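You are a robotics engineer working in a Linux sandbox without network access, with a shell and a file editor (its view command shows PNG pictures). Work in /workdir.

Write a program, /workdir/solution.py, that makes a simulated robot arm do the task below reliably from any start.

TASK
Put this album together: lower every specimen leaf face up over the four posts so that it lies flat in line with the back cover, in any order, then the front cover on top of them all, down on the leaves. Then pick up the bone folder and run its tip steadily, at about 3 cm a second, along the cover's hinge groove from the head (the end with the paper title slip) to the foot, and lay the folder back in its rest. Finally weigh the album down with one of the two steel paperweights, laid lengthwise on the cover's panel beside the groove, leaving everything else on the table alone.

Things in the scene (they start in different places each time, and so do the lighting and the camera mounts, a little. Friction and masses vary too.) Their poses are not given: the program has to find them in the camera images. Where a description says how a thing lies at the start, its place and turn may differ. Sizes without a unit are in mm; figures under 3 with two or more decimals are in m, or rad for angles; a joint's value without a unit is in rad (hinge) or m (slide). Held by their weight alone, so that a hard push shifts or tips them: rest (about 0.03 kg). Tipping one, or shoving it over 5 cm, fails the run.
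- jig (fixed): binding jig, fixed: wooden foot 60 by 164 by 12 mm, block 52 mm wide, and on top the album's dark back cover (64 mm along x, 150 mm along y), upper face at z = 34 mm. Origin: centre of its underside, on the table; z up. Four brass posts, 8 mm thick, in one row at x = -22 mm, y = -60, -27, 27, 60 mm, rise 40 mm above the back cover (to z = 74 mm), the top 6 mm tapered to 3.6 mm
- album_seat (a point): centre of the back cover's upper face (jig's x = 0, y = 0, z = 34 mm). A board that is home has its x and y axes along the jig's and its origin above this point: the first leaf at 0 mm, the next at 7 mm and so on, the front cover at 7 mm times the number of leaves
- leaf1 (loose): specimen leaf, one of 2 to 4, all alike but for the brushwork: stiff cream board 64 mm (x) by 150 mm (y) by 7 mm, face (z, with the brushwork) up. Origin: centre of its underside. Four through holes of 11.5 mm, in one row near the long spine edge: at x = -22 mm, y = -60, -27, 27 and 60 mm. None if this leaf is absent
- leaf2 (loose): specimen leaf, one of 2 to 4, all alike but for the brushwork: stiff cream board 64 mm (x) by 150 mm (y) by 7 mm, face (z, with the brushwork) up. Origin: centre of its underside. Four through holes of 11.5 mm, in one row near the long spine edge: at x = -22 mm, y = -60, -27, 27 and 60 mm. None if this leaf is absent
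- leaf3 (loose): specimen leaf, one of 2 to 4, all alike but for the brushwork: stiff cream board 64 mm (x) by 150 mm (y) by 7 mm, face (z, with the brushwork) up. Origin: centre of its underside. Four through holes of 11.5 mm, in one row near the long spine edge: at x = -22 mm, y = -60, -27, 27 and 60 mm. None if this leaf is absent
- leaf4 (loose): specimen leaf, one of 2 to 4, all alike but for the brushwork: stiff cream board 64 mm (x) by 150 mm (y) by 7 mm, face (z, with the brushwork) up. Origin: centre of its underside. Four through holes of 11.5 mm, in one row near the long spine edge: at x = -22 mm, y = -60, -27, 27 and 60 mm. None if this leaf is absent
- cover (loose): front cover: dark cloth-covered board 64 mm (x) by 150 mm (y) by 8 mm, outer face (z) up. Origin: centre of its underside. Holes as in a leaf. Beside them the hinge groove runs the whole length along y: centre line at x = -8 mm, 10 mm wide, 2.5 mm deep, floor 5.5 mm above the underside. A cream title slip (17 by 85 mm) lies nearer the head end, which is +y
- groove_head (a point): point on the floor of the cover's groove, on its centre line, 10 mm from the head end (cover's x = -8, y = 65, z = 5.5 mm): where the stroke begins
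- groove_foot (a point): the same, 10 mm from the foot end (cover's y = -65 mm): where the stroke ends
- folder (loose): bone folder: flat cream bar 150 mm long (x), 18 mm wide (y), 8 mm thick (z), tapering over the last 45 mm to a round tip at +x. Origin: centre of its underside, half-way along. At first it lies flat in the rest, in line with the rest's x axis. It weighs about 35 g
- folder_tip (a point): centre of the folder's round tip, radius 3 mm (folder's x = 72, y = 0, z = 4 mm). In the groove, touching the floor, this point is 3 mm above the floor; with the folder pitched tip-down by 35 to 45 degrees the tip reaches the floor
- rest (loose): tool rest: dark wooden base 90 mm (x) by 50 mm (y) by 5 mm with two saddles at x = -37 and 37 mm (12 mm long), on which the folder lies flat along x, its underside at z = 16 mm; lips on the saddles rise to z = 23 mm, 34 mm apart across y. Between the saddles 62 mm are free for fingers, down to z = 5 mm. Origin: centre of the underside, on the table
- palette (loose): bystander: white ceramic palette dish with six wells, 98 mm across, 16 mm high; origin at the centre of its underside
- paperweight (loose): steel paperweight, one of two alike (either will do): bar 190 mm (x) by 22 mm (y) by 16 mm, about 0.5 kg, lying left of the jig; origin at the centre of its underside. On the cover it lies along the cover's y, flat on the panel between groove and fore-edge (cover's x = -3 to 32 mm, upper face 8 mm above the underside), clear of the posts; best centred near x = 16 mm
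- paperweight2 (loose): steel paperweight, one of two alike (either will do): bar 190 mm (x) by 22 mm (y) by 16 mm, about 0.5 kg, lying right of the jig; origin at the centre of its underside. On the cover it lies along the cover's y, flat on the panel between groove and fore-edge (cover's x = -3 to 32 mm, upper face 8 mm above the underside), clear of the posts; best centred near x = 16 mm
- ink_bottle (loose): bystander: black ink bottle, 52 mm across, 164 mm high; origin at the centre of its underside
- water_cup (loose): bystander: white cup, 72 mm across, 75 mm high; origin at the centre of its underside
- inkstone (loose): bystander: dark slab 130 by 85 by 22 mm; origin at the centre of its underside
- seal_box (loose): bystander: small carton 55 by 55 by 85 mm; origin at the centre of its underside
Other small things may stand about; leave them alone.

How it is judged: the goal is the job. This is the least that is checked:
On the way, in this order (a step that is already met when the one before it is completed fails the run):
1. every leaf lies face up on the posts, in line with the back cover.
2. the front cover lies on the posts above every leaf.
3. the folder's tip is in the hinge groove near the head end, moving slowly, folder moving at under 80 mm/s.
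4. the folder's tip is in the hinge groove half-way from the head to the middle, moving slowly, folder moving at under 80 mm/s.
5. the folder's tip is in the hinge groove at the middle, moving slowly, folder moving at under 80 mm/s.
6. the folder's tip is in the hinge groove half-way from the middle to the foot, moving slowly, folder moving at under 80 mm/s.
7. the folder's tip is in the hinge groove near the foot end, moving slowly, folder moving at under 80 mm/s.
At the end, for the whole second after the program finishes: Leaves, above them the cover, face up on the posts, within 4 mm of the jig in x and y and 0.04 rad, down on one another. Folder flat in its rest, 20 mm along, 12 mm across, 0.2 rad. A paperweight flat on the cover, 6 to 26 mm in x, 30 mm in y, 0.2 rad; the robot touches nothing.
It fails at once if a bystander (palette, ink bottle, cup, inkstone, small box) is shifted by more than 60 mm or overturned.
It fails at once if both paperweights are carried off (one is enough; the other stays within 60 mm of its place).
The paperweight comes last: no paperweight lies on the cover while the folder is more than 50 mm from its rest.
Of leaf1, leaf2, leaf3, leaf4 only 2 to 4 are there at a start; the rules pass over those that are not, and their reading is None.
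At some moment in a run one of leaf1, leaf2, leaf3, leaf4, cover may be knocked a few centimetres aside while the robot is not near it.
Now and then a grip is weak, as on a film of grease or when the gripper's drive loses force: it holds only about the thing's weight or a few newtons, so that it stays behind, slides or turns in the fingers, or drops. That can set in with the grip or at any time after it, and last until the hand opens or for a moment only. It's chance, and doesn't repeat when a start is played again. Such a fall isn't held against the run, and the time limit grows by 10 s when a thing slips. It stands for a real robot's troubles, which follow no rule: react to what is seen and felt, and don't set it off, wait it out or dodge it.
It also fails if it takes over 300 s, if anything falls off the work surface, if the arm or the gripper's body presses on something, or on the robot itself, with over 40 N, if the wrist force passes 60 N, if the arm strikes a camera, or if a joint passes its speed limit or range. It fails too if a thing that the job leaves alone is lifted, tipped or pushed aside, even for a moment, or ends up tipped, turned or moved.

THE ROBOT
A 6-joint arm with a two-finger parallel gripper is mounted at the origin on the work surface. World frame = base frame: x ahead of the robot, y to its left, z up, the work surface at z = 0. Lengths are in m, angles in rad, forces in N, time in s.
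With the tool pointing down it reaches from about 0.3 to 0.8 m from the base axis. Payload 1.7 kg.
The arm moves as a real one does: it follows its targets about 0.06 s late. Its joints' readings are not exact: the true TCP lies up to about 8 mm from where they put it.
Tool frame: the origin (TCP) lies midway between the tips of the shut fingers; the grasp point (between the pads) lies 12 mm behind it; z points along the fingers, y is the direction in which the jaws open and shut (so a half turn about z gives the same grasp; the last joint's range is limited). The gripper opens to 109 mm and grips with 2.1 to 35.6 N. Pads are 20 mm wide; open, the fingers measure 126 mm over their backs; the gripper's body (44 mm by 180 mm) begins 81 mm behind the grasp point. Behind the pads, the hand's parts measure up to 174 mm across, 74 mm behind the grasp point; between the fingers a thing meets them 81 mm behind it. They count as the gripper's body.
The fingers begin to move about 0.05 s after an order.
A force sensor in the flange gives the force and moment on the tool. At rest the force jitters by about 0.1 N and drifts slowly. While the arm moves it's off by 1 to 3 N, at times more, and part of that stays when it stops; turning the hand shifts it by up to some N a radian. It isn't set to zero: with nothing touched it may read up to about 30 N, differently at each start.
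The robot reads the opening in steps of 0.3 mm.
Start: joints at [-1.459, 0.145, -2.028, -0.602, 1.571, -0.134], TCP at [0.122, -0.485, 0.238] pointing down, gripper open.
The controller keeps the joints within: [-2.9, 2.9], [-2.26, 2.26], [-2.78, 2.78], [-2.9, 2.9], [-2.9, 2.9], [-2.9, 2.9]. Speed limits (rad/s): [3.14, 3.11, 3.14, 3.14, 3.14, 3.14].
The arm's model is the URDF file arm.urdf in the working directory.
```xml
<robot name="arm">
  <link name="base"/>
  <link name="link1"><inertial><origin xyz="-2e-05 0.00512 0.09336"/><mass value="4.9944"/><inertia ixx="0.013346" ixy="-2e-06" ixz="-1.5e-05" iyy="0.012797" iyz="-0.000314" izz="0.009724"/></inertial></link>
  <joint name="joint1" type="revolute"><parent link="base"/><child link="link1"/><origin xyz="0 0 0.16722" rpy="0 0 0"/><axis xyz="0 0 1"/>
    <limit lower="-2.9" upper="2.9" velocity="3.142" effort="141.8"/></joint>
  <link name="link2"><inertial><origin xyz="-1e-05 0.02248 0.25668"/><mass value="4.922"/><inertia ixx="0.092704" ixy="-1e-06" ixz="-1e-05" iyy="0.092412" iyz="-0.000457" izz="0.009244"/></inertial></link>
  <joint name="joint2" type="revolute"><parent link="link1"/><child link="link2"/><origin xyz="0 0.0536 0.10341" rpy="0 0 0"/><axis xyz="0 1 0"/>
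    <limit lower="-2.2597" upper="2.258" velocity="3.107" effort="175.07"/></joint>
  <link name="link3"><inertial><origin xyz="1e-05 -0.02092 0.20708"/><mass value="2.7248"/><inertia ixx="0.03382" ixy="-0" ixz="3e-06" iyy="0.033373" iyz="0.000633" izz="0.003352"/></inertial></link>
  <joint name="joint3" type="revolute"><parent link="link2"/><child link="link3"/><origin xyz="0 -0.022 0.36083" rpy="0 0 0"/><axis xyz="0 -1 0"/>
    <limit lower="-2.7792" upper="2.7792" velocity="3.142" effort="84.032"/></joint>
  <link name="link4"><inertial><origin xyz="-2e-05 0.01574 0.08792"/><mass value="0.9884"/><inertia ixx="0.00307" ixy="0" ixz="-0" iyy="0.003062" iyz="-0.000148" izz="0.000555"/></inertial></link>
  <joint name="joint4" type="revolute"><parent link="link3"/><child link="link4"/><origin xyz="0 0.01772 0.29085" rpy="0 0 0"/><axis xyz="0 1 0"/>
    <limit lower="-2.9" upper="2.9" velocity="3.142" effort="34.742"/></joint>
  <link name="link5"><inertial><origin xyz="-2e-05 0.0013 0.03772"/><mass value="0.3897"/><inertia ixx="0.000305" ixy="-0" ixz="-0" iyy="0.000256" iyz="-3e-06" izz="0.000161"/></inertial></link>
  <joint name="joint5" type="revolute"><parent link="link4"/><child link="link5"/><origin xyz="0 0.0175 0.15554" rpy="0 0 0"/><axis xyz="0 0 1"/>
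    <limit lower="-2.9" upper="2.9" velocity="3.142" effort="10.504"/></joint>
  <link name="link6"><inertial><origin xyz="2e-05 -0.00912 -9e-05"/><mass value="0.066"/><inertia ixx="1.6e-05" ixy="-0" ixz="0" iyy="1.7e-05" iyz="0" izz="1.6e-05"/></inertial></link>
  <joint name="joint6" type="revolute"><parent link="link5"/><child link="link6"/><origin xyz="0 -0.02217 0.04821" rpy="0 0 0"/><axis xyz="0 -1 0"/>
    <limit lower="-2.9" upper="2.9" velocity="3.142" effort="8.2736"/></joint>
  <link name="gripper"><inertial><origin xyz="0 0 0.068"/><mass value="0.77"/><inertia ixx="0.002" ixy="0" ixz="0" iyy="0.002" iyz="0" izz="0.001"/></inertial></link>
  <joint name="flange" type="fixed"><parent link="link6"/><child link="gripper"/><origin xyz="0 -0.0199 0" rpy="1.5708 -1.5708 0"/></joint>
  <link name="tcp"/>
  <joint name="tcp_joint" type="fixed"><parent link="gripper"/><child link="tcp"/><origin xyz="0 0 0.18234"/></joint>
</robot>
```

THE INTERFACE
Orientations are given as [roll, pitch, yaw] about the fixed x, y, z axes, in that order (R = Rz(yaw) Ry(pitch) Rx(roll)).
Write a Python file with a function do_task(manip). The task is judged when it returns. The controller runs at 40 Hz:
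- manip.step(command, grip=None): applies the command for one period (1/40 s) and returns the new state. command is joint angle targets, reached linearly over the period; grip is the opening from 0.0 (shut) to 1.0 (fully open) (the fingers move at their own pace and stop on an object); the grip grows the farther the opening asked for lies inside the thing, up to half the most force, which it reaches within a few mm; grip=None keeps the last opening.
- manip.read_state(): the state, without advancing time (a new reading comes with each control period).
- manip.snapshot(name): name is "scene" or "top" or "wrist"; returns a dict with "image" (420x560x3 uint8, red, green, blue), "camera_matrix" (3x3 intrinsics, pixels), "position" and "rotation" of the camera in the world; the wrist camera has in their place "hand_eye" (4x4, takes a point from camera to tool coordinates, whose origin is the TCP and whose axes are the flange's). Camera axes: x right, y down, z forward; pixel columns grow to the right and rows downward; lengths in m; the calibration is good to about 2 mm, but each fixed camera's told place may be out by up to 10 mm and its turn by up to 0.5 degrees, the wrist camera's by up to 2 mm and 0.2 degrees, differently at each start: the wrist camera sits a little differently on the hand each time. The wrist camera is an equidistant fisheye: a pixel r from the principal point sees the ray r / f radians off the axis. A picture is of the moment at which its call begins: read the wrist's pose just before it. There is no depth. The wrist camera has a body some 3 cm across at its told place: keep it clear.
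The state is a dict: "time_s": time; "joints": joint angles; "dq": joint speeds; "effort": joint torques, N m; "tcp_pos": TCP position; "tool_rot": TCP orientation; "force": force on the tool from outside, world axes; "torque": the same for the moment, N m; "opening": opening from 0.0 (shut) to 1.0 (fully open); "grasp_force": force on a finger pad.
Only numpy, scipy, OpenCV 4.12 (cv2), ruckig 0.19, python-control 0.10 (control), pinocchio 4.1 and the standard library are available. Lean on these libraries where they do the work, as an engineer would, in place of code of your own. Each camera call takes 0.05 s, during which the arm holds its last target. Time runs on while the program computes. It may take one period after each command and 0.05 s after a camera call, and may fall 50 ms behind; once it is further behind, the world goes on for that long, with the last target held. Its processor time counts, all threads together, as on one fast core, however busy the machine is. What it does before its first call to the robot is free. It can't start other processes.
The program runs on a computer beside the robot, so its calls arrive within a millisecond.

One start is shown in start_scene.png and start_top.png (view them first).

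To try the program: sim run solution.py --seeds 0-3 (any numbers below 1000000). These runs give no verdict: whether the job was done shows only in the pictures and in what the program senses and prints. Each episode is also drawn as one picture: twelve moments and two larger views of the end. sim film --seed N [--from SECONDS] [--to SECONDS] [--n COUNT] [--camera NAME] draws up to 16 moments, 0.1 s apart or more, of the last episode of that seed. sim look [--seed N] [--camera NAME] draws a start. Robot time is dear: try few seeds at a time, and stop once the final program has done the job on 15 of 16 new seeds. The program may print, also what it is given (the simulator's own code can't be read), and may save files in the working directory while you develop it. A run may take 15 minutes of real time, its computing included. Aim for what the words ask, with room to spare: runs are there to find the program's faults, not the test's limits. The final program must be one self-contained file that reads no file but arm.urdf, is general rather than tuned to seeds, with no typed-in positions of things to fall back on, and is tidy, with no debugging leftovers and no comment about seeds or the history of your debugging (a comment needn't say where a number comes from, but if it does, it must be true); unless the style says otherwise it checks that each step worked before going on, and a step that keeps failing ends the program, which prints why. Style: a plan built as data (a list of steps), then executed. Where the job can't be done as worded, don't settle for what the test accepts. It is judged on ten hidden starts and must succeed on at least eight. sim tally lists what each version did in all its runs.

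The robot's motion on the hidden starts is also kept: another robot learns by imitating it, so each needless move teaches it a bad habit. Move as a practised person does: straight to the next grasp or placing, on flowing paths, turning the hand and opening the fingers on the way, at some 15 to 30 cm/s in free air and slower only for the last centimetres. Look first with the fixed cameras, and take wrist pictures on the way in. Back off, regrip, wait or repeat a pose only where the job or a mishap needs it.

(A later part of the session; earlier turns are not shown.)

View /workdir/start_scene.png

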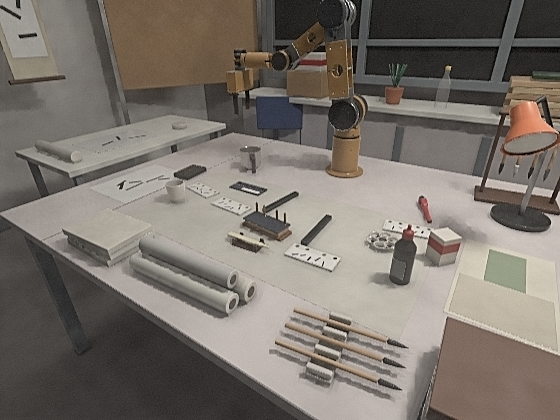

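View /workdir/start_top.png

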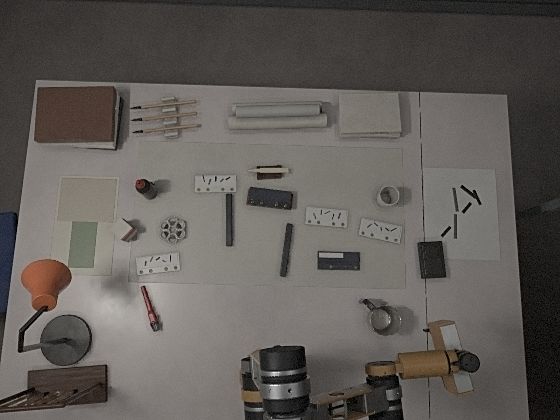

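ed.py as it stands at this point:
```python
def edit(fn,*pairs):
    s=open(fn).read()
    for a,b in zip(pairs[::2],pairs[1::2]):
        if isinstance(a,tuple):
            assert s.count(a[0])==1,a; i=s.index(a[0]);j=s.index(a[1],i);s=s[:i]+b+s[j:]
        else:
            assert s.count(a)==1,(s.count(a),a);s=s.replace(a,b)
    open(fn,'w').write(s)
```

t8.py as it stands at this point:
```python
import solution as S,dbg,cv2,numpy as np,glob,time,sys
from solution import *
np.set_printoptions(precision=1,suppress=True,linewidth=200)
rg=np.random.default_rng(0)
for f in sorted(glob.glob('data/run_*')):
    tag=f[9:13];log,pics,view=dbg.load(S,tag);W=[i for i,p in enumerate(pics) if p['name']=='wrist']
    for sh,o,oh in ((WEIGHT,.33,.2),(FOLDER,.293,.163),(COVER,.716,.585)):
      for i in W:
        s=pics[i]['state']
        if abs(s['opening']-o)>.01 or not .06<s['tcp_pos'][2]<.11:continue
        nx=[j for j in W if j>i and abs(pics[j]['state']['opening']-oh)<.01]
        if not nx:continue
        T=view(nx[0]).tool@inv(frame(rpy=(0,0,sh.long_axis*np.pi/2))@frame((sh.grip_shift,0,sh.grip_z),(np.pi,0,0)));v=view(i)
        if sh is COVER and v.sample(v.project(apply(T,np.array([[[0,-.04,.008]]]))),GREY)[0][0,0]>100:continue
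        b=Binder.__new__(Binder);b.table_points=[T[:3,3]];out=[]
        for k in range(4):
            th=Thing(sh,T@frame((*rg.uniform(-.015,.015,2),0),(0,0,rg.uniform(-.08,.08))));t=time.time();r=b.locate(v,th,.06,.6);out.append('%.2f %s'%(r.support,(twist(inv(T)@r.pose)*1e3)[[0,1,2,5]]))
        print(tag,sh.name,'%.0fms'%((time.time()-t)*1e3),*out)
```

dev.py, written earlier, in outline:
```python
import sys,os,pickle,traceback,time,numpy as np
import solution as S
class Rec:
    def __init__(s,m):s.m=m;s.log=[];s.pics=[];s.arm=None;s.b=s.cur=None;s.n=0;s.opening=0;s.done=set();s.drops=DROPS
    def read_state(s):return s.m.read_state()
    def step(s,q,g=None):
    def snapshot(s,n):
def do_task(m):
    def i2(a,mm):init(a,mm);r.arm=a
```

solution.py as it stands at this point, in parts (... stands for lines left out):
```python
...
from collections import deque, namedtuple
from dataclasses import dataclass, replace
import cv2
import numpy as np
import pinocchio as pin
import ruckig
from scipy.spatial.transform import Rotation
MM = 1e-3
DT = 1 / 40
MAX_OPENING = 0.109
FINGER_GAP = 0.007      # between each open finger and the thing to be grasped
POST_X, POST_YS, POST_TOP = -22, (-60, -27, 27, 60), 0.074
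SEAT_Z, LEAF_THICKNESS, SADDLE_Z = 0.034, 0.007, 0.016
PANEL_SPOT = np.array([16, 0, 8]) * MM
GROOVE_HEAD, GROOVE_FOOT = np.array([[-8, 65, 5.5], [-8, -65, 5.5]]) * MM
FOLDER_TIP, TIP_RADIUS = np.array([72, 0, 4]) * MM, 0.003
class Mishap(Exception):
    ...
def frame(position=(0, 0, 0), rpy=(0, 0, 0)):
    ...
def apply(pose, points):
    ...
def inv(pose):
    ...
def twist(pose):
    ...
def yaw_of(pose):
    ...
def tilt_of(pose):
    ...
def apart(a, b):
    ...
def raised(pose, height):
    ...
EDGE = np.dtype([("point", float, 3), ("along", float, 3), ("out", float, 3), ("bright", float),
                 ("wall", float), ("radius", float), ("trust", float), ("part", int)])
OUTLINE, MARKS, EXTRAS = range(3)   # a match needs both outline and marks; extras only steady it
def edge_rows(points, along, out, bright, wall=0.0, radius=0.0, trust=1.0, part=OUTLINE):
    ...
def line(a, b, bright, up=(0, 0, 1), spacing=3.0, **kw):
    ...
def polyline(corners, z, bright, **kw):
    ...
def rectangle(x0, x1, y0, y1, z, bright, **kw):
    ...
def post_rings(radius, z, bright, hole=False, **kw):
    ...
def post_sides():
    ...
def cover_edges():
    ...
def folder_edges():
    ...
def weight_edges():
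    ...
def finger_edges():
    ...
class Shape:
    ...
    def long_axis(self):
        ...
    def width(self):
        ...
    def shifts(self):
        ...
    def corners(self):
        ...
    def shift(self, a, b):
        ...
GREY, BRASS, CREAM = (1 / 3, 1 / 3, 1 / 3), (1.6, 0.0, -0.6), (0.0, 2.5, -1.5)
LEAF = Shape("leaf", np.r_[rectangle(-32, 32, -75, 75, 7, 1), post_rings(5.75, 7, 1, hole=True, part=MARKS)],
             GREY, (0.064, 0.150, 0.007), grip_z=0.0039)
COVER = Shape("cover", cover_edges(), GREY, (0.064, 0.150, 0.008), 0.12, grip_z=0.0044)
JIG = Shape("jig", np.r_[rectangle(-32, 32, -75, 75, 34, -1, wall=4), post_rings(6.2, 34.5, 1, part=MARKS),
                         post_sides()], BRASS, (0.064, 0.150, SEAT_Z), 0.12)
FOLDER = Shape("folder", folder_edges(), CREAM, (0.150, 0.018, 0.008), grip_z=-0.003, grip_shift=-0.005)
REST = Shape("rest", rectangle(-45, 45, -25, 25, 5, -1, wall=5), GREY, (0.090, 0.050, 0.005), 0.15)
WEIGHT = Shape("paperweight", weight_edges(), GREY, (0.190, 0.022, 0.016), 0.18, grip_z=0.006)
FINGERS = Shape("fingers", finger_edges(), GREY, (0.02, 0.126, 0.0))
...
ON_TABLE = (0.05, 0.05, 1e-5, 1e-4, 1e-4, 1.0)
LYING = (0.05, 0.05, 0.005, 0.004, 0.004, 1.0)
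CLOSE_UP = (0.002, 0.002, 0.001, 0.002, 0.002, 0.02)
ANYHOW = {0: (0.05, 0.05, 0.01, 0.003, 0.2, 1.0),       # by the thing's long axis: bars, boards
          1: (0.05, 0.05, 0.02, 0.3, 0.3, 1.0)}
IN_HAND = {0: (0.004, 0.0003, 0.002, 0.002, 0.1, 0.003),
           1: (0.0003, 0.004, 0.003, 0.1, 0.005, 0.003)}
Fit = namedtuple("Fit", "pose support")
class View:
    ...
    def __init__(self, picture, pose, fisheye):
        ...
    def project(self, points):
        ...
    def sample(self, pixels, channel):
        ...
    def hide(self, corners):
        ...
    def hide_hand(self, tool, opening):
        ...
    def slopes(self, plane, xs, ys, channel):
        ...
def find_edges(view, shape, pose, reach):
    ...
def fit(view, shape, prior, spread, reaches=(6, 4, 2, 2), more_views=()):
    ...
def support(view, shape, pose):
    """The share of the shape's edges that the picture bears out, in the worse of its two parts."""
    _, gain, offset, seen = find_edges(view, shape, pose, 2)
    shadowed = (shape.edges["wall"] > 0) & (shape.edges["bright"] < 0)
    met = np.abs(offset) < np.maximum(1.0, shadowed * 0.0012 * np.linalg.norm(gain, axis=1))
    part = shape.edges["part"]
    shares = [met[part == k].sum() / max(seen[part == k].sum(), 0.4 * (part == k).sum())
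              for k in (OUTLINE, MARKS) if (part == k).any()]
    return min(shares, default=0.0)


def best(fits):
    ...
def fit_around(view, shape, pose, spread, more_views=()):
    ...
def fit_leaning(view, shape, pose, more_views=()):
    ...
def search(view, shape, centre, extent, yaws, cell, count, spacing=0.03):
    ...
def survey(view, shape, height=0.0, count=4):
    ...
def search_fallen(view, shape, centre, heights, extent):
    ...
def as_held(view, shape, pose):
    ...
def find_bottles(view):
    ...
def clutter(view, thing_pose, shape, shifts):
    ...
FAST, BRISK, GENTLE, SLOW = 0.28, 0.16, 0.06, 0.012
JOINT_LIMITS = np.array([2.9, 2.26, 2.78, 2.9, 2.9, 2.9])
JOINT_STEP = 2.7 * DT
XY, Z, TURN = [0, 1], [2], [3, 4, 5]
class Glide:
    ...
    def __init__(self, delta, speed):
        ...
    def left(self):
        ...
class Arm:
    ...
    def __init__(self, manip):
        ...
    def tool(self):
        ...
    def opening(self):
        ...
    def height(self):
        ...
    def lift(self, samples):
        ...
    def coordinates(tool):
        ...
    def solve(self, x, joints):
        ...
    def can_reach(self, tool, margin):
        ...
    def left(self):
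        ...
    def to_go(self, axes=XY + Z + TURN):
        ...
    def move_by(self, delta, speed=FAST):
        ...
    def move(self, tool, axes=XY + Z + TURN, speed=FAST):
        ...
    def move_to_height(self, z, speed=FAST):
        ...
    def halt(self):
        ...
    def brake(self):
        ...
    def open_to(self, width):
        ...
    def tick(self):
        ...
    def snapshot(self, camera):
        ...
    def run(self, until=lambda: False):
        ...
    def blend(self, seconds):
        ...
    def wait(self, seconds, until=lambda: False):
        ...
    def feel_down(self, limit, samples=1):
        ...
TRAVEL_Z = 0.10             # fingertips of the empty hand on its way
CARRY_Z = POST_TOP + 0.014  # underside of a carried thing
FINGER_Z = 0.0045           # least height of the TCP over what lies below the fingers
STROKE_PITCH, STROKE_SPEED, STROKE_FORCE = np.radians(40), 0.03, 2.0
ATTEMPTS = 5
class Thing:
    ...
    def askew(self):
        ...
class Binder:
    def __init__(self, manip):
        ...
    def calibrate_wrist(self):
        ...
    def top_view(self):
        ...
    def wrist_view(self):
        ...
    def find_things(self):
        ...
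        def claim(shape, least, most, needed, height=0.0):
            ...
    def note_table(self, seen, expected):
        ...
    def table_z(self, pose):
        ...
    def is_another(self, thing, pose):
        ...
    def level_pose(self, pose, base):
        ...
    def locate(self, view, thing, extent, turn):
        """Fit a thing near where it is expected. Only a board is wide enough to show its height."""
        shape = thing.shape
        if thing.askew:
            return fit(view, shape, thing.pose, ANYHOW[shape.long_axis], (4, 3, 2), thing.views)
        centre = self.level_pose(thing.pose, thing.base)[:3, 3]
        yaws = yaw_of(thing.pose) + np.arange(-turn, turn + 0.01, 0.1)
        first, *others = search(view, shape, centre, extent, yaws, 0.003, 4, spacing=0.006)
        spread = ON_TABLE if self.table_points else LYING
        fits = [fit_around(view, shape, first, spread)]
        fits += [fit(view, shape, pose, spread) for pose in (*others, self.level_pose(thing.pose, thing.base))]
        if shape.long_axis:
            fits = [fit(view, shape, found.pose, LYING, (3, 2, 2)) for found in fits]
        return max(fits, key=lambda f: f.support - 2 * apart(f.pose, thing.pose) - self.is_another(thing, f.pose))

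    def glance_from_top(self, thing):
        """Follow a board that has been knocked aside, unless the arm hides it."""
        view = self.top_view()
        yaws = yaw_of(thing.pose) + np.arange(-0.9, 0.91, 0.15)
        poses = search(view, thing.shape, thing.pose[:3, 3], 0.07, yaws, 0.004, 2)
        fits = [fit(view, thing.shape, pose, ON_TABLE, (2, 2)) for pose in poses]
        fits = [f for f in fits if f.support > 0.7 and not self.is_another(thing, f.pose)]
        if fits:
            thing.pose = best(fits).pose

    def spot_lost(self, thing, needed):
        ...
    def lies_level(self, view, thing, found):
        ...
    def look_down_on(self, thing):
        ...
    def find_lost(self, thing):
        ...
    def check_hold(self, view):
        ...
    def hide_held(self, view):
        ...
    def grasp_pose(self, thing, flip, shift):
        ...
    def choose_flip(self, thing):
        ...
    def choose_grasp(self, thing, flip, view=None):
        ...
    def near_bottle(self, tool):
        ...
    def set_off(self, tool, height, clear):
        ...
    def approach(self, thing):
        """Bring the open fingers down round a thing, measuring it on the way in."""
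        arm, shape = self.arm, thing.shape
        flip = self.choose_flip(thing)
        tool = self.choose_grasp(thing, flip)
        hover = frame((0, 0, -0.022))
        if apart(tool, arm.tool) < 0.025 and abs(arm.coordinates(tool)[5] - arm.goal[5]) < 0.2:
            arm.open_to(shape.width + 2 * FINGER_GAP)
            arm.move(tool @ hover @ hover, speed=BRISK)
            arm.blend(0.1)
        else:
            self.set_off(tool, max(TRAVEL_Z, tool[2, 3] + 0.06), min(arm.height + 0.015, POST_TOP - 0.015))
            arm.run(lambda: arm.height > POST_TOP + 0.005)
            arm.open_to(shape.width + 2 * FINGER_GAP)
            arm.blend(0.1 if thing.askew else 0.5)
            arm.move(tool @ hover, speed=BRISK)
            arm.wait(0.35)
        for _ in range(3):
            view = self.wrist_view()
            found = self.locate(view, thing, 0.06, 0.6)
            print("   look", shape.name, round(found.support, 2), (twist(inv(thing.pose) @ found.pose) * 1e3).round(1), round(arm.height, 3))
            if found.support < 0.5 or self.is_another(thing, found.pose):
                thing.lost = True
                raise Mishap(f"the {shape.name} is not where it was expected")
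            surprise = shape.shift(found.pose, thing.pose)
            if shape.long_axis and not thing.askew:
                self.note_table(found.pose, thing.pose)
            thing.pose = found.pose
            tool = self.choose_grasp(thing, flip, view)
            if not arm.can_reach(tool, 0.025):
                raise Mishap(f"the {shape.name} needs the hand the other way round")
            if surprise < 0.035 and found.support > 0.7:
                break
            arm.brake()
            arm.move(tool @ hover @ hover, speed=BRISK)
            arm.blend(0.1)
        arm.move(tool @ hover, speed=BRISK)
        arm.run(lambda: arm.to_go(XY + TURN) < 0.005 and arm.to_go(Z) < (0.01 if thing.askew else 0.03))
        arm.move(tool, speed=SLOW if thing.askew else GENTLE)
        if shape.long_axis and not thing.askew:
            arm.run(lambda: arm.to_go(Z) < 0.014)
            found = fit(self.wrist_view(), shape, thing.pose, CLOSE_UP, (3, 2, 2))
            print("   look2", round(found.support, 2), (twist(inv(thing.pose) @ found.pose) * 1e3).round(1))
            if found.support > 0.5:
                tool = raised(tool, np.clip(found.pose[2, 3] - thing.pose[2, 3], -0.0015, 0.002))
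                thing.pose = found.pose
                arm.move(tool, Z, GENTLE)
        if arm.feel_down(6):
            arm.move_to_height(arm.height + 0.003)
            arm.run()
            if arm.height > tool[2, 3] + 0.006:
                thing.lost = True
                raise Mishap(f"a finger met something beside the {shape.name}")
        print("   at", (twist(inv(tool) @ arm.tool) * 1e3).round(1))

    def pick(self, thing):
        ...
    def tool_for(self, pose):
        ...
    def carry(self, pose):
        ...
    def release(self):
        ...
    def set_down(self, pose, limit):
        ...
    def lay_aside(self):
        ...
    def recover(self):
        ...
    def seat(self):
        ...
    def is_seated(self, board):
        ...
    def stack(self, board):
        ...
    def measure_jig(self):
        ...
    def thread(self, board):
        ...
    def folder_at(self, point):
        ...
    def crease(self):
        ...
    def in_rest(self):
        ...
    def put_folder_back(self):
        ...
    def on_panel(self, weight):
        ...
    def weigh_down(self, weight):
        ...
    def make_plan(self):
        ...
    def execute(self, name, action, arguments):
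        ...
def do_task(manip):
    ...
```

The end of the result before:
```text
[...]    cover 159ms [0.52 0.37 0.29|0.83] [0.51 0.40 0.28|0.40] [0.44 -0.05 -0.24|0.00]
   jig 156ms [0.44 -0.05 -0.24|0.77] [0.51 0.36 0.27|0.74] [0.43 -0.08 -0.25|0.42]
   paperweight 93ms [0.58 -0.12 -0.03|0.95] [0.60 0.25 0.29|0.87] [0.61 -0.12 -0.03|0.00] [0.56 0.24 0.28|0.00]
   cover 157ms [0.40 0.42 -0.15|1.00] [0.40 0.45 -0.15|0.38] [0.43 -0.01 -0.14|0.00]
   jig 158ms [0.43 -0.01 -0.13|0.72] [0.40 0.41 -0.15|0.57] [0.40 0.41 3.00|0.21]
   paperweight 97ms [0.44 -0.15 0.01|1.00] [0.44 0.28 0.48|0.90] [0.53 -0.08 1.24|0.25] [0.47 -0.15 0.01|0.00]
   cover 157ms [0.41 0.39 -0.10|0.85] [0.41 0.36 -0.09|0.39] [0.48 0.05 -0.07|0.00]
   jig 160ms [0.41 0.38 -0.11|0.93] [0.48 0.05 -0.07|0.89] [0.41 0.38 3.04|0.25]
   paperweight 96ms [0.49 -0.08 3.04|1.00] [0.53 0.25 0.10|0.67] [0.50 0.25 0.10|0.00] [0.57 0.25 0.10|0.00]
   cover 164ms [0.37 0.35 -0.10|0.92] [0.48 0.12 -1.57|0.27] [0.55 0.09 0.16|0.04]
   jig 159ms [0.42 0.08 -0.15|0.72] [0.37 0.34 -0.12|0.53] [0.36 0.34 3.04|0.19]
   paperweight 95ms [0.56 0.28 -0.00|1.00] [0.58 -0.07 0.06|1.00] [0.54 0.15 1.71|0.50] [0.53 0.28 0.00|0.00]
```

```bash
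cd /workdir; python3 - <<'E'
from ed import edit
edit('solution.py',
('        first, *others = search','    def glance_from_top'),'''        starts = search(view, shape, centre, extent, yaws, 0.003, 4, spacing=0.006)
        spread = ON_TABLE if self.table_points else LYING
        fits = [fit(view, shape, pose, spread) for pose in (*starts, self.level_pose(thing.pose, thing.base))]
        found = max(fits, key=lambda f: f.support - 2 * apart(f.pose, thing.pose) - self.is_another(thing, f.pose))
        if found.support < 0.9:
            found = best([found, fit_around(view, shape, found.pose, spread)])
        return fit(view, shape, found.pose, LYING, (3, 2, 2)) if shape.long_axis else found

''',
'shadowed * 0.0012','shadowed * 0.0016',
'if surprise < 0.035 and found.support > 0.7:','if surprise < 0.035 and (shape.long_axis or found.support > 0.7):',
'if found.support < 0.5 or self.is_another','if found.support < 0.45 or self.is_another',
)
E
python3 t8.py | cut -c1-130 | grep -v folder
cat > drop1.py <<'E'
import sys;sys.path.insert(0,'/workdir')
import dev,solution as S
from dev import do_task
near=lambda f,d:lambda r,a:S.apart(a.tool,f(r.b))<d and a.height>.06
wt=lambda r,a:min(abs(a.tool[1,3]-w.pose[1,3]) for w in r.b.weights[:2])<.10 and a.height>.07
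class D(dict):
    def __contains__(s,k):return True
    def __getitem__(s,k):
        def f(r,a):
            b=r.b;h=b.held;key=id(h)
            if key in s.keys():return False
            n=len(b.stacked);d=S.apart(a.tool,b.jig.pose)
            go={S.LEAF:[wt(r,a),d<.17 and a.height>.07,d<.06 and a.height>.07,d<.004 and a.height<.06][min(n,3)],S.COVER:d<.03 and a.height>.07,
                S.FOLDER:d<.1 and a.height>.09,S.WEIGHT:d<.07 and a.height>.07}[h.shape]
            if go:dict.__setitem__(s,key,1)
            return go
        return f
dev.DROPS=D()
E
sim run dev.py --seeds 6-8 > out.txt;  grep -vE "costs|   at " out.txt
```

```bash
cd /workdir; sim run drop1.py --seeds 9-11 > out2.txt;  grep -vE "costs|   at |look2|hold leaf|inhand" out2.txt | cut -c1-260
```

```text
1944 paperweight 40ms 0.83 [-0.8  1.5  0.   1.7] 0.93 [-4.5  1.5 -0.   1.1] 0.93 [-4.5  1.5 -0.   1. ] 0.93 [-4.5  1.5 -0.   1. ]
1944 cover 49ms 0.21 [ 4.  -1.7  0.8  1.5] 0.21 [ 4.  -1.6  0.9  2.4] 0.21 [ 4.  -1.7  0.8  1.7] 0.21 [ 4.  -1.7  0.8  1.7]
1944 cover 34ms 1.00 [-2.3  0.7  1.3 -0.2] 1.00 [-2.3  0.7  1.3 -0.2] 1.00 [-2.3  0.7  1.3 -0.2] 1.00 [-2.3  0.7  1.3 -0.2]
2415 paperweight 30ms 1.00 [  0.4   7.4   0.  -86.9] 1.00 [  0.4   7.4   0.  -86.4] 1.00 [  0.4   7.4   0.  -85.9] 1.00 [  0.4   7
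2415 cover 52ms 0.94 [ 0.2 -0.5 -2.2 -0.2] 0.94 [ 0.2 -0.5 -2.2 -0.1] 0.94 [ 0.2 -0.5 -2.2 -0.2] 0.94 [ 0.2 -0.5 -2.2 -0.2]
6176 paperweight 30ms 1.00 [ 0.2 -0.   0.   0.3] 1.00 [ 0.2 -0.   0.   0.3] 1.00 [ 0.2 -0.   0.   0.3] 1.00 [ 0.2 -0.   0.   0.3]
6176 cover 52ms 0.95 [ 0.1 -0.5 -2.1 -0.9] 0.95 [ 0.1 -0.5 -2.1 -0.8] 0.95 [ 0.1 -0.5 -2.1 -0.8] 0.95 [ 0.1 -0.5 -2.1 -0.9]
6772 paperweight 29ms 1.00 [ 0.2 -0.3  0.  -3.8] 1.00 [ 0.2 -0.3  0.  -3.3] 1.00 [ 0.2 -0.3  0.  -6.1] 1.00 [ 0.2 -0.2  0.  -1.9]
6772 cover 55ms 0.58 [ 0.3 -0.4 -2.2  0.5] 0.58 [ 0.3 -0.4 -2.2  0.5] 0.58 [ 0.3 -0.4 -2.2  0.5] 0.58 [ 0.3 -0.4 -2.2  0.5]
7413 cover 35ms 0.95 [-0.1 -0.2  0.3  0.3] 0.95 [-0.1 -0.2  0.3  0.3] 0.95 [-0.1 -0.2  0.3  0.3] 0.95 [-0.1 -0.2  0.3  0.2]
7715 paperweight 29ms 1.00 [ 0.1 -0.   0.   0.6] 1.00 [ 0.1 -0.   0.   0.6] 1.00 [ 0.1 -0.   0.   0.6] 1.00 [ 0.1 -0.   0.   0.6]
7715 cover 50ms 0.11 [ 4.3 10.3 -1.3  1.3] 0.11 [ 4.3 10.4 -1.3  1.2] 0.15 [-47.5  -9.4   0.1 671.6] 0.12 [  4.4 -10.6  -1.7   0.7
7715 cover 33ms 1.00 [ 0.3 -0.4 -2.1 -1.1] 1.00 [ 0.3 -0.4 -2.1 -1.1] 1.00 [ 0.3 -0.4 -2.1 -1.1] 1.00 [ 0.3 -0.4 -2.1 -1.1]
seed 6: ran (50.93 s, 0.73 s of it while the program computed)
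  peaks (forces smoothed over 0.04 s; joint_speed as a share of its limit): {'wrist_N': 14.3, 'joint_speed': 0.58}
  printed:
      0.1 s  stack leaf 1
       look leaf 1.0 [-4.9  9.2 -5.4  2.2  0.1  8.5] 0.082
       look2 0.94 [ 0.4 -0.4 -0.1  0.   0.   0.5]
       inhand 0.75 [-0.1  0.2 -0.   0.2 -0.   0.7] 0.0636 17.8
       hold leaf 0.99
       jig 0.53 [-0.2 -5.5 -1.1 -0.4 -0.  -0.7]
       seat True [-0.3 -0.1  1.7 -0.  -0.1 -0.2]
       placed 0.99 [ 0.2 -0.   2.1 -1.   9.4 -1.4]
      7.9 s  stack leaf 2
       look leaf 1.0 [ 0.3 -0.9  0.8  0.7  0.3  3.1] 0.083
       look2 0.8 [ 0.5 -0.   0.2  0.3  0.  -0.4]
       inhand 0.71 [-0.1 -0.1  0.6  0.2  0.   0. ] 0.0636 17.8
       hold leaf 1.0
       seat False [-0.  -0.   0.5 -0.2 -0.   0.1]
       placed 1.0 [-0.1  0.1  0.5 -1.7  8.7 -0.2]
     13.6 s  stack leaf 3
       look leaf 1.0 [-0.1 -1.9 -0.6  0.4 -0.2 -8. ] 0.081
       look2 0.86 [ 0.4 -0.   0.1  0.2 -0.   0.7]
       inhand 0.77 [-0.1 -0.1  0.3  0.4 -0.1  0.2] 0.0636 17.8
       hold leaf 1.0
       seat False [-0.2  0.   0.2 -0.   0.7 -0. ]
       placed 1.0 [-0.3  0.1  0.3 -2.9  9.6 -0.6]
     19.9 s  stack leaf 4
       look leaf 0.99 [ 1.2 -4.7 -0.5 -1.1  0.7  1.9] 0.082
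       look2 0.89 [ 0.6  0.1 -0.3 -0.1  0.1 -0.2]
       inhand 0.77 [-0.1  0.   0.5 -0.1  0.1 -0.2] 0.0636 17.8
       hold leaf 1.0
       seat False [-0.1 -0.   0.2 -0.   0.5  0. ]
       placed 1.0 [-0.2  0.1 -0.2  3.8  5.  -0.2]
     25.1 s  stack the cover
       look cover 0.78 [ 2.4 -6.  -0.5 -0.2 -0.3 -5.7] 0.081
       look2 0.84 [ 0.4  0.2  0.6 -0.1 -0.1  0.3]
       inhand 0.75 [ 0.1  0.1  0.2 -0.1 -0.1  0.2] 0.0636 17.8
       hold cover 1.0
       seat False [ 0.1 -0.   0.6  0.  -0.3  0. ]
       placed 1.0 [ 0.2  0.  -0.1  8.3  3.6  0.7]
     31.0 s  crease the hinge
       look folder 0.95 [-3.5  0.5 -0.7  0.  -0.   3.7] 0.081
       inhand 0.61 [-0.1  0.   0.   0.  -0.   4.9] 0.0178 17.8
       hold folder 0.88
       cover 0.92 [-0.4 -2.6 -0.   0.1 -0.  -2.3]
       groove True -0.0024
       sunk 1.7581134951692785e-05
       hold folder 0.32
       slip? 0.44 [   0.8    0.     0.6   -0.6 -105.5   -0. ]
     40.9 s  put the folder back
       hold folder 0.4
       slip? 0.52 [-1.3 -0.  -2.  -0.  18.  -0.5]
       rest 0.95 [ -6.8   3.6  -0.7   0.    0.  -39.1]
       set down True -0.0003
       folder 0.67 [-0.1 -0.5  0.1  0.  -3.9 -2.7]
     43.5 s  weigh the album down
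       look paperweight 1.0 [ 1.2  2.  -0.2  0.  -0.   3.4] 0.085
       inhand 0.61 [-0.5 -0.2 -0.  -0.  -0.   0.3] 0.0218 17.8
       set down False -0.0001
       weight 0.69 [ 0.6  0.5 -0.   0.   0.  -5.8]
    The album is bound.
    tag 1694 end 49.5833
seed 7: ran (52.06 s, 0.86 s of it while the program computed)
  peaks (forces smoothed over 0.04 s; joint_speed as a share of its limit): {'wrist_N': 7.81, 'joint_speed': 0.44}
  printed:
      0.1 s  stack leaf 1
       look leaf 0.99 [-7.6  3.6 -5.9  0.5  0.   3.2] 0.082
       look2 0.92 [ 0.3 -0.2  0.1  0.2 -0.1  0.1]
       inhand 0.85 [-0.   0.   0.1  0.3 -0.1  0.7] 0.0636 17.8
       hold leaf 0.99
       jig 0.8 [ 0.6 -2.9  1.3 -0.6  0.3 -3.5]
       seat False [-0.8 -0.   0.1 -0.3  1.6  0.3]
       placed 0.97 [-0.7 -0.1  0.  -8.9  4.2 -0.4]
      8.2 s  stack leaf 2
       look leaf 1.0 [-1.  -0.6  0.7  1.5 -0.1  1.4] 0.081
       look2 0.88 [-0.  -0.3  0.3  0.2 -0.1 -0.6]
       inhand 0.85 [ 0.1 -0.3  0.4  0.3 -0.2  0.2] 0.0636 17.8
       hold leaf 0.96
       seat True [-0.4 -0.   0.6 -0.3  1.4 -0. ]
       placed 0.94 [ 0.1 -0.   0.6 -7.9  5.3 -0.3]
     14.0 s  stack leaf 3
       look leaf 1.0 [-0.9 -2.2 -0.6  0.5  0.1  3.2] 0.081
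       look2 0.91 [ 0.2  0.   0.2  0.1 -0.1 -0.5]
       inhand 0.87 [ 0.  -0.2  0.2  0.3 -0.2  0.3] 0.0636 17.8
       hold leaf 0.98
       seat False [-0.2 -0.   0.2 -0.1  0.6  0. ]
       placed 0.96 [-0.1 -0.1 -0.3 -6.5  2.2  0. ]
     20.2 s  stack leaf 4
       look leaf 0.99 [ 0.2 -5.8 -0.  -0.8  0.3  0.4] 0.081
       look2 0.94 [ 0.4  0.1  0.2 -0.6  0.3 -0.3]
       inhand 0.89 [ 0.1  0.2 -0.1 -0.5  0.2 -2.6] 0.0636 17.8
       hold leaf 0.94
       seat False [-0.2 -0.1  0.2  0.   0.8 -0.2]
       placed 0.94 [-0.1 -0.1  0.1  5.2 -0.9 -0.6]
     26.3 s  stack the cover
       look cover 0.87 [ 1.7 -5.3  1.   0.1  0.1  3.5] 0.081
       look2 0.89 [ 0.5  0.3 -0.1  0.1  0.1  1. ]
       inhand 0.93 [ 0.2  0.2  0.5  0.   0.  -0.1] 0.0636 17.8
       hold cover 1.0
       seat False [ 0.1 -0.   0.6 -0.1 -0.2  0. ]
       placed 1.0 [ 0.1  0.1 -0.3  2.8  0.8 -1.8]
     31.8 s  crease the hinge
       look folder 0.67 [-3.9  1.2  0.1  0.  -0.   4.7] 0.079
       look folder 0.67 [-0.4 -0.2  0.   0.  -0.  -1.9] 0.054
       look folder 0.67 [-0.2  0.  -0.  -0.   0.   0.5] 0.05
       inhand 0.56 [-0.  -0.2  0.   0.  -0.  -1.6] 0.0178 17.8
       hold folder 0.39
       slip? 0.83 [ 0.6  0.1  0.5 -0.2  4.9 -0.3]
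       cover 0.97 [-0.9  0.2  0.2  0.   0.  -0.3]
       groove True -0.0022
       sunk 0.0009905018347268904
       hold folder 0.39
       slip? 0.48 [  0.8   0.    0.9   0.2 -67.2   0.4]
     41.8 s  put the folder back
       hold folder 0.78
       rest 0.77 [-10.4   4.4   0.1   0.    0.  -34. ]
       set down True -0.0002
       folder 0.69 [ 0.3 -0.2  0.1  0.  -2.3  0.1]
     44.5 s  weigh the album down
       look paperweight 1.0 [ 1.9 -4.5  0.1  0.   0.   1.3] 0.081
       inhand 1.0 [ 0.4 -0.3 -0.   0.  -0.  -0.8] 0.0218 17.8
       set down False 0.0002
       weight 0.67 [-0.4  1.8 -0.  -0.   0.  11.5]
    The album is bound.
    tag 5319 end 50.6333
seed 8: ran (50.41 s, 0.76 s of it while the program computed)
  peaks (forces smoothed over 0.04 s; joint_speed as a share of its limit): {'wrist_N': 12.75, 'joint_speed': 0.65}
  printed:
      0.1 s  stack leaf 1
       look leaf 1.0 [-1.  11.4 -6.9  0.9  0.4  3.1] 0.081
       look2 0.85 [-0.2 -0.4  0.5  0.1 -0.1 -1.9]
       inhand 0.83 [ 0.1 -0.1  0.2  0.2 -0.2  0.1] 0.0636 17.8
       hold leaf 1.0
       jig 0.7 [-4.6 -1.3  1.7 -0.3 -0.1 14.6]
       seat True [-0.6  0.3  1.   0.2  1.1  0.1]
       placed 1.0 [-0.2  0.1  1.2  0.2  4.4  0.6]
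      7.9 s  stack leaf 2
       look leaf 1.0 [-3.2 -0.5  0.2  1.1 -0.1  6.7] 0.081
       look2 0.9 [-0.1 -0.1  0.7  0.  -0.1 -0.7]
       inhand 0.84 [ 0.2  0.   0.4  0.4 -0.2  0.3] 0.0636 17.8
       hold leaf 1.0
       seat False [-0.2  0.1  0.3  0.3  0.5  0. ]
       placed 1.0 [-0.2  0.1  0.1 -2.4  5.   0. ]
     13.1 s  stack leaf 3
       look leaf 1.0 [-6.9 -6.5  1.6 -0.8  0.5  4.4] 0.081
       look2 0.81 [ 0.3 -0.4  0.1 -0.3  0.1 -0.3]
       inhand 0.68 [ 0.2  0.2  0.6 -0.5  0.1 -0.8] 0.0636 17.8
       hold leaf 1.0
       seat False [-0.2  0.   0.2  0.3  0.6 -0. ]
       placed 1.0 [-0.2  0.1  0.1  7.7  2.2  0.8]
     19.5 s  stack leaf 4
       look leaf 0.99 [-5.3 -5.5  0.4 -0.8  0.5  4.3] 0.081
       look2 0.82 [ 0.3 -0.3  0.  -0.5  0.2 -0.1]
       inhand 0.87 [ 0.2 -0.2  0.4 -0.3  0.1  0.9] 0.064 17.8
       hold leaf 1.0
       seat False [-0.2  0.   0.2  0.4  0.6 -0.2]
       placed 0.99 [-0.1 -0.1 -0.5  5.   2.5 -0.5]
     25.5 s  stack the cover
       look cover 0.71 [ 0.7 -0.9  0.4  0.2 -0.2  4.8] 0.081
       look2 0.89 [ 0.2 -0.2  0.6  0.1 -0.1 -0.5]
       inhand 0.99 [ 0.4 -0.   0.4  0.2 -0.1 -0.4] 0.064 17.8
       hold cover 1.0
       seat False [ 0.1  0.   0.6 -0.1 -0.3  0.1]
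       placed 1.0 [ 0.1 -0.  -0.5  1.8  4.5  1.8]
     31.5 s  crease the hinge
       look folder 0.88 [-4.9  4.7  0.6 -0.  -0.   5.1] 0.08
       inhand 0.53 [ 0.2 -0.3  0.   0.   0.  -8.2] 0.0178 17.8
       hold folder 0.35
       slip? 0.65 [ -1.1   0.1   0.9   0.9 -41.8   0.7]
       cover 0.6 [-0.6  1.6 -0.  -0.   0.  -0.7]
       groove True -0.0004
       sunk 0.00036643263457689817
       hold folder 0.45
       slip? 0.75 [-0.8  0.1 -1.  -1.  82.9 -0.1]
     40.6 s  put the folder back
       hold folder 0.45
       slip? 0.85 [-0.4 -0.  -0.4 -0.   2.2 -0.2]
       rest 0.98 [ 1.7  5.   0.6  0.  -0.  34.8]
       set down False -0.0001
       folder 0.69 [-0.1  0.   0.   0.   0.5  5.6]
     43.5 s  weigh the album down
       look paperweight 1.0 [-7.6 -5.2  1.3 -0.   0.  12.3] 0.085
       inhand 1.0 [ 0.6 -0.4 -0.  -0.   0.   0.4] 0.0218 17.8
       set down True 0.0066
       weight 0.57 [ 0.1 -1.1 -0.  -0.  -0.  -7.7]
    The album is bound.
    tag 6827 end 49.0583
seed 6 drawn, picture: /workdir/pics/film_25_6.png
seed 7 drawn, picture: /workdir/pics/film_25_7.png
seed 8 drawn, picture: /workdir/pics/film_25_8.png
3 run
```

```text
seed 9: ran (73.9 s, 4.08 s of it while the program computed)
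  peaks (forces smoothed over 0.04 s; joint_speed as a share of its limit): {'wrist_N': 11.33, 'joint_speed': 0.47}
  printed:
      0.1 s  stack leaf 1
       look leaf 1.0 [-11.5   6.   -7.7   0.3   0.3  14.3] 0.081
       >>> injected drop leaf [ 0.664 -0.211  0.081]
             it slipped from the fingers
      5.7 s  stack leaf 1
       spot [(1.0, array([ 0.637, -0.167, -0.006,  0.001,  0.011,  0.352]))]
       level 0.0 0.9084507042253521
       askew 1.0 [ 0.637 -0.167 -0.006  0.004  0.003  0.352]
       level 0.0 1.0
       look leaf 0.99 [-0.1  0.1  0.8 -0.   0.3 -2.1] 0.086
       jig 0.69 [-3.3 -4.3  2.  -0.7 -0.2  5.7]
       seat True [-0.5 -0.1  1.2  0.   0.7 -0.4]
       placed 1.0 [ 0.  -0.2  1.2 -5.6  5.1 -0.5]
     11.7 s  stack leaf 2
       look leaf 0.98 [-5.4 -5.   2.1 -1.4  0.3 11. ] 0.081
       >>> injected drop leaf [0.441 0.212 0.084]
             it slipped from the fingers
     15.7 s  stack leaf 2
       spot [(0.85, array([ 0.453,  0.185,  0.023, -0.062,  0.371,  0.858])), (0.87, array([ 0.453,  0.185,  0.023, -0.061,  0.371,  0.859]))]
       level 0.0 0.2125
       askew 0.46 [ 0.453  0.185  0.023 -0.061  0.372  0.858]
       spot [(0.99, array([ 0.452,  0.207,  0.009, -0.141,  0.104,  1.067])), (1.0, array([ 0.452,  0.207,  0.009, -0.139,  0.067,  1.072]))]
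       level 0.0 0.525
       askew 0.9 [ 0.452  0.207  0.01  -0.138  0.114  1.066]
       level 0.0 0.265625
       look leaf 0.86 [-0.2 -0.9 -1.1 -0.2  9.5  0.6] 0.082
       seat True [-0.2  0.1  0.8  0.1  0.9  0. ]
       placed 0.99 [ 0.3 -0.2  0.2  4.5  4.5  0.1]
     25.6 s  stack leaf 3
       look leaf 1.0 [-6.1 -2.6  1.  -1.3  0.4 15.6] 0.08
       >>> injected drop leaf [0.484 0.106 0.086]
             it slipped from the fingers
     30.1 s  stack leaf 3
       spot [(0.82, array([ 0.514,  0.068,  0.042, -0.014,  0.059, -0.126])), (0.82, array([ 0.514,  0.068,  0.042, -0.014,  0.059, -0.126]))]
       level 0.0 0.0875
       askew 0.43 [ 0.514  0.068  0.042 -0.018  0.066 -0.13 ]
       spot [(1.0, array([ 0.577,  0.066, -0.007, -0.   ,  0.003,  0.041]))]
       level 0.0 1.0
       look leaf 1.0 [ 0.5 -0.8 -0.  -1.   0.5  0.4] 0.082
       seat False [-0.2 -0.   0.2  0.   0.9  0. ]
       placed 1.0 [-0.2 -0.  -0.  -1.4  1.  -0.4]
     36.8 s  stack the cover
       look cover 1.0 [ 0.2 -1.1  0.5  0.6 -0.   2.9] 0.081
       >>> injected drop cover [0.472 0.021 0.085]
       hold cover 0.0
       slip? 0.38 [  -0.2    2.    -3.5 -268.4   -0.3    0.8]
             it slipped from the fingers
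     41.8 s  stack the cover
       spot [(0.99, array([ 0.468,  0.05 ,  0.05 , -0.001,  0.002,  0.166])), (0.99, array([ 0.468,  0.05 ,  0.05 , -0.   ,  0.004,  0.166])), (0.99, array([0.468, 0.05 , 0.05 , 0.   , 0.005, 0.166]))]
       level 0.0 0.07042253521126761
       askew 0.98 [0.468 0.051 0.051 0.005 0.006 0.168]
       level 0.0 0.058823529411764705
     42.9 s  crease the hinge
       look folder 0.86 [-1.8  2.4  0.4 -0.  -0.  15.4] 0.081
       >>> injected drop folder [ 0.552 -0.001  0.128]
             it slipped from the fingers
     46.4 s  crease the hinge
       spot []
       spot []
       spot [(0.99, array([ 0.644,  0.016, -0.009, -0.005,  0.042,  1.276])), (0.64, array([ 0.643,  0.014, -0.   , -0.011,  0.321,  1.246]))]
       level 0.0 0.9651162790697675
       look folder 0.85 [ -1.3   0.6   0.   -0.    0.  -14.4] 0.089
       hold folder 0.67
       slip? 1.0 [ -0.3   0.2  -1.2  -0.  -21.4   0. ]
       cover 0.26 [ 0.1 -0.8  0.2  0.   0.   2. ]
       groove True -0.0053
       sunk 0.0015681255542532794
       hold folder 0.33
       slip? 0.83 [   0.7    0.2    0.6   -1.5 -136.9    0.8]
     61.7 s  put the folder back
       hold folder 1.0
       rest 0.87 [   1.1   -5.6    0.4    0.     0.  -154.4]
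       set down False -0.0008
       folder 0.89 [ 0.9 -0.7 -0.  -0.  -0.3  0.1]
     64.3 s  weigh the album down
       look paperweight 1.0 [-2.1 -0.   1.2 -0.   0.   2.8] 0.086
       >>> injected drop paperweight [ 0.493 -0.016  0.088]
             it slipped from the fingers
     68.3 s  weigh the album down
       spot [(0.86, array([ 0.496,  0.011,  0.06 , -0.   , -0.039,  1.566])), (0.86, array([ 0.496,  0.011,  0.061,  0.001, -0.038,  1.566])), (0.83, array([ 0.496,  0.011,  0.062,  0.   , -0.022,  1.562]))]
       level 0.06504391555829629 0.8426966292134831
       look paperweight 1.0 [ 1.  -2.3 -0.  -0.   0.   1.6] 0.103
       set down True 0.0031
       weight 0.95 [ 0.2 -2.5 -0.   0.  -0.   0.5]
    The album is bound.
    tag 7165 end 72.475
seed 10: ran (33.52 s, 2.22 s of it while the program computed)
  peaks (forces smoothed over 0.04 s; joint_speed as a share of its limit): {'wrist_N': 13.77, 'joint_speed': 0.5}
  printed:
      0.1 s  stack leaf 1
       look leaf 0.99 [ 0.1  0.2 -6.4  0.6  0.5 12.4] 0.082
       >>> injected drop leaf [ 0.523 -0.253  0.087]
             it slipped from the fingers
      5.3 s  stack leaf 1
       spot [(0.94, array([ 0.521, -0.197,  0.007,  0.175, -0.001,  0.041]))]
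       level 0.0 0.4625
       askew 0.89 [ 0.521 -0.196  0.008  0.169  0.012  0.043]
       level 0.0 0.49019607843137253
       look leaf 0.89 [0.1 0.3 0.2 1.2 3.8 0.5] 0.082
       jig 0.72 [-3.3 -3.1  0.1 -0.3 -0.1  7.6]
       seat True [-0.6 -0.1  1.3 -0.1  1.9 -0.1]
       placed 1.0 [ 0.1  0.1  1.5  5.5  6.1 -0.7]
     13.2 s  stack leaf 2
       look leaf 1.0 [-5.1 -5.1  1.5 -0.9  0.3 11. ] 0.081
       >>> injected drop leaf [0.452 0.161 0.086]
             it slipped from the fingers
     17.6 s  stack leaf 2
       spot [(0.93, array([ 0.438,  0.133,  0.011,  0.19 ,  0.006, -0.646])), (0.93, array([ 0.438,  0.133,  0.011,  0.19 ,  0.005, -0.646]))]
       level 0.0 0.5125
       askew 0.76 [ 0.438  0.133  0.011  0.191  0.017 -0.644]
       level 0.0 0.5639097744360902
       look leaf 0.76 [ -0.1  -0.4  -0.5 -40.6  79.6  -1.2] 0.082
             it slipped from the fingers
     23.8 s  stack leaf 2
       spot [(1.0, array([ 0.424,  0.075, -0.002, -0.   , -0.059,  2.866]))]
       level 0.0 0.6194029850746269
       askew 0.91 [ 0.423  0.075 -0.005  0.004 -0.041  2.866]
       level 0.0 0.9875
       look leaf 1.0 [-0.4 -0.5  1.6 -0.4 -0.6 -1.3] 0.084
             a finger met something beside the leaf
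     28.5 s  stack leaf 2
       spot [(0.95, array([ 0.424,  0.075, -0.004, -0.002, -0.008,  2.865]))]
       level 0.0 0.957983193277311
       look leaf 0.99 [ 0.   0.1  1.  -0.7 -0.6 -2.4] 0.044
             a finger met something beside the leaf
     30.3 s  stack leaf 2
       spot [(0.99, array([ 0.424,  0.075, -0.004, -0.004, -0.008,  2.865]))]
       level 0.0 0.991304347826087
       look leaf 1.0 [ 0.1  0.1  0.8 -0.4 -0.6 -1. ] 0.044
             a finger met something beside the leaf
    Stopped: the step 'stack leaf 2' failed 5 times.
    tag 9282 end 32.2167
seed 11: stopped at 47.81 s: the force at the wrist passed 60 N (47.81 s, 3.62 s of it while the program computed)
  peaks (forces smoothed over 0.04 s; joint_speed as a share of its limit): {'wrist_N': 70.38, 'joint_speed': 0.42}
  printed:
      0.1 s  stack leaf 1
       look leaf 0.99 [11.3  6.1 -7.4  1.1 -0.6  5.6] 0.083
       >>> injected drop leaf [ 0.367 -0.284  0.086]
             it slipped from the fingers
      5.4 s  stack leaf 1
       spot [(0.97, array([ 0.406, -0.245,  0.008,  0.091, -0.008, -0.068]))]
       level 0.0 0.5213675213675214
       askew 0.95 [ 0.406 -0.246  0.009  0.096 -0.034 -0.071]
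       level 0.0 0.46296296296296297
       look leaf 0.94 [-0.3 -0.1 -1.2 -8.4 32.5  1.2] 0.083
       jig 0.65 [ 1.2 -1.2  1.7 -0.4  0.1  4.4]
       seat True [-0.4 -0.5  0.3 -1.5  1.2 -0.2]
       placed 1.0 [-0.  -0.6 -0.2 -2.   4.8  4.5]
     13.5 s  stack leaf 2
       look leaf 1.0 [-0.7 -2.6  0.   0.8  0.2  0.7] 0.081
       >>> injected drop leaf [ 0.507 -0.186  0.087]
             it slipped from the fingers
     18.4 s  stack leaf 2
       spot []
       spot []
       spot [(0.99, array([ 0.525, -0.147,  0.033,  0.547, -0.001, -0.316]))]
       level 0.0 0.2318840579710145
       askew 0.9 [ 0.525 -0.147  0.033  0.544  0.    -0.316]
       level 0.0 0.2125
       look leaf 0.87 [-0.1  1.2  0.7  9.7 23.6  0.4] 0.082
       seat True [ 0.1 -0.1  1.6 -0.3 -0.4 -0.1]
       placed 0.99 [ 0.5  0.   0.7 -4.5 26.2  1.9]
     31.7 s  stack the cover
       look cover 0.83 [-3.2 -4.5  3.6 -0.1 -0.   2.8] 0.081
       >>> injected drop cover [ 0.574 -0.006  0.088]
       hold cover 0.22
       slip? 0.8 [  0.1  -1.   -3.6 -40.3  -0.2   0.1]
             it slipped from the fingers
     36.9 s  stack the cover
       spot [(0.88, array([ 0.576, -0.036,  0.055,  0.01 ,  0.421, -0.262]))]
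       level 0.0 0.3732394366197183
       askew 0.53 [ 0.576 -0.036  0.054  0.009  0.416 -0.26 ]
       level 0.0 0.07563025210084033
       look cover 0.39 [-0.  -0.   0.   1.4  1.6  0.8] 0.094
             the cover is not where it was expected
     38.9 s  stack the cover
       spot [(0.98, array([ 0.6  , -0.043,  0.041, -0.001,  0.   , -0.229])), (0.97, array([ 0.6  , -0.043,  0.041, -0.   ,  0.007, -0.229]))]
       level 0.0 0.056910569105691054
       askew 0.95 [ 0.6   -0.043  0.041  0.005  0.004 -0.228]
       level 0.0 0.06611570247933884
       look cover 0.95 [-0.   0.  -0.5 -1.8  4.6  0.5] 0.089
             it slipped from the fingers
     44.0 s  stack the cover
       spot []
       spot [(0.77, array([ 0.64 , -0.046, -0.014, -0.127, -0.332, -0.25 ])), (0.77, array([ 0.64 , -0.046, -0.014, -0.141, -0.33 , -0.248]))]
       level 0.0 0.6619718309859155
       askew 0.71 [ 0.637 -0.045 -0.008 -0.011 -0.045 -0.258]
       level 0.0 0.7222222222222222
       look cover 0.72 [-0.3  0.1 -0.  12.3 33.4  1. ] 0.082
seed 9 drawn, picture: /workdir/pics/film_28_9.png
seed 10 drawn, picture: /workdir/pics/film_28_10.png
seed 11 drawn, picture: /workdir/pics/film_28_11.png
3 run
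```

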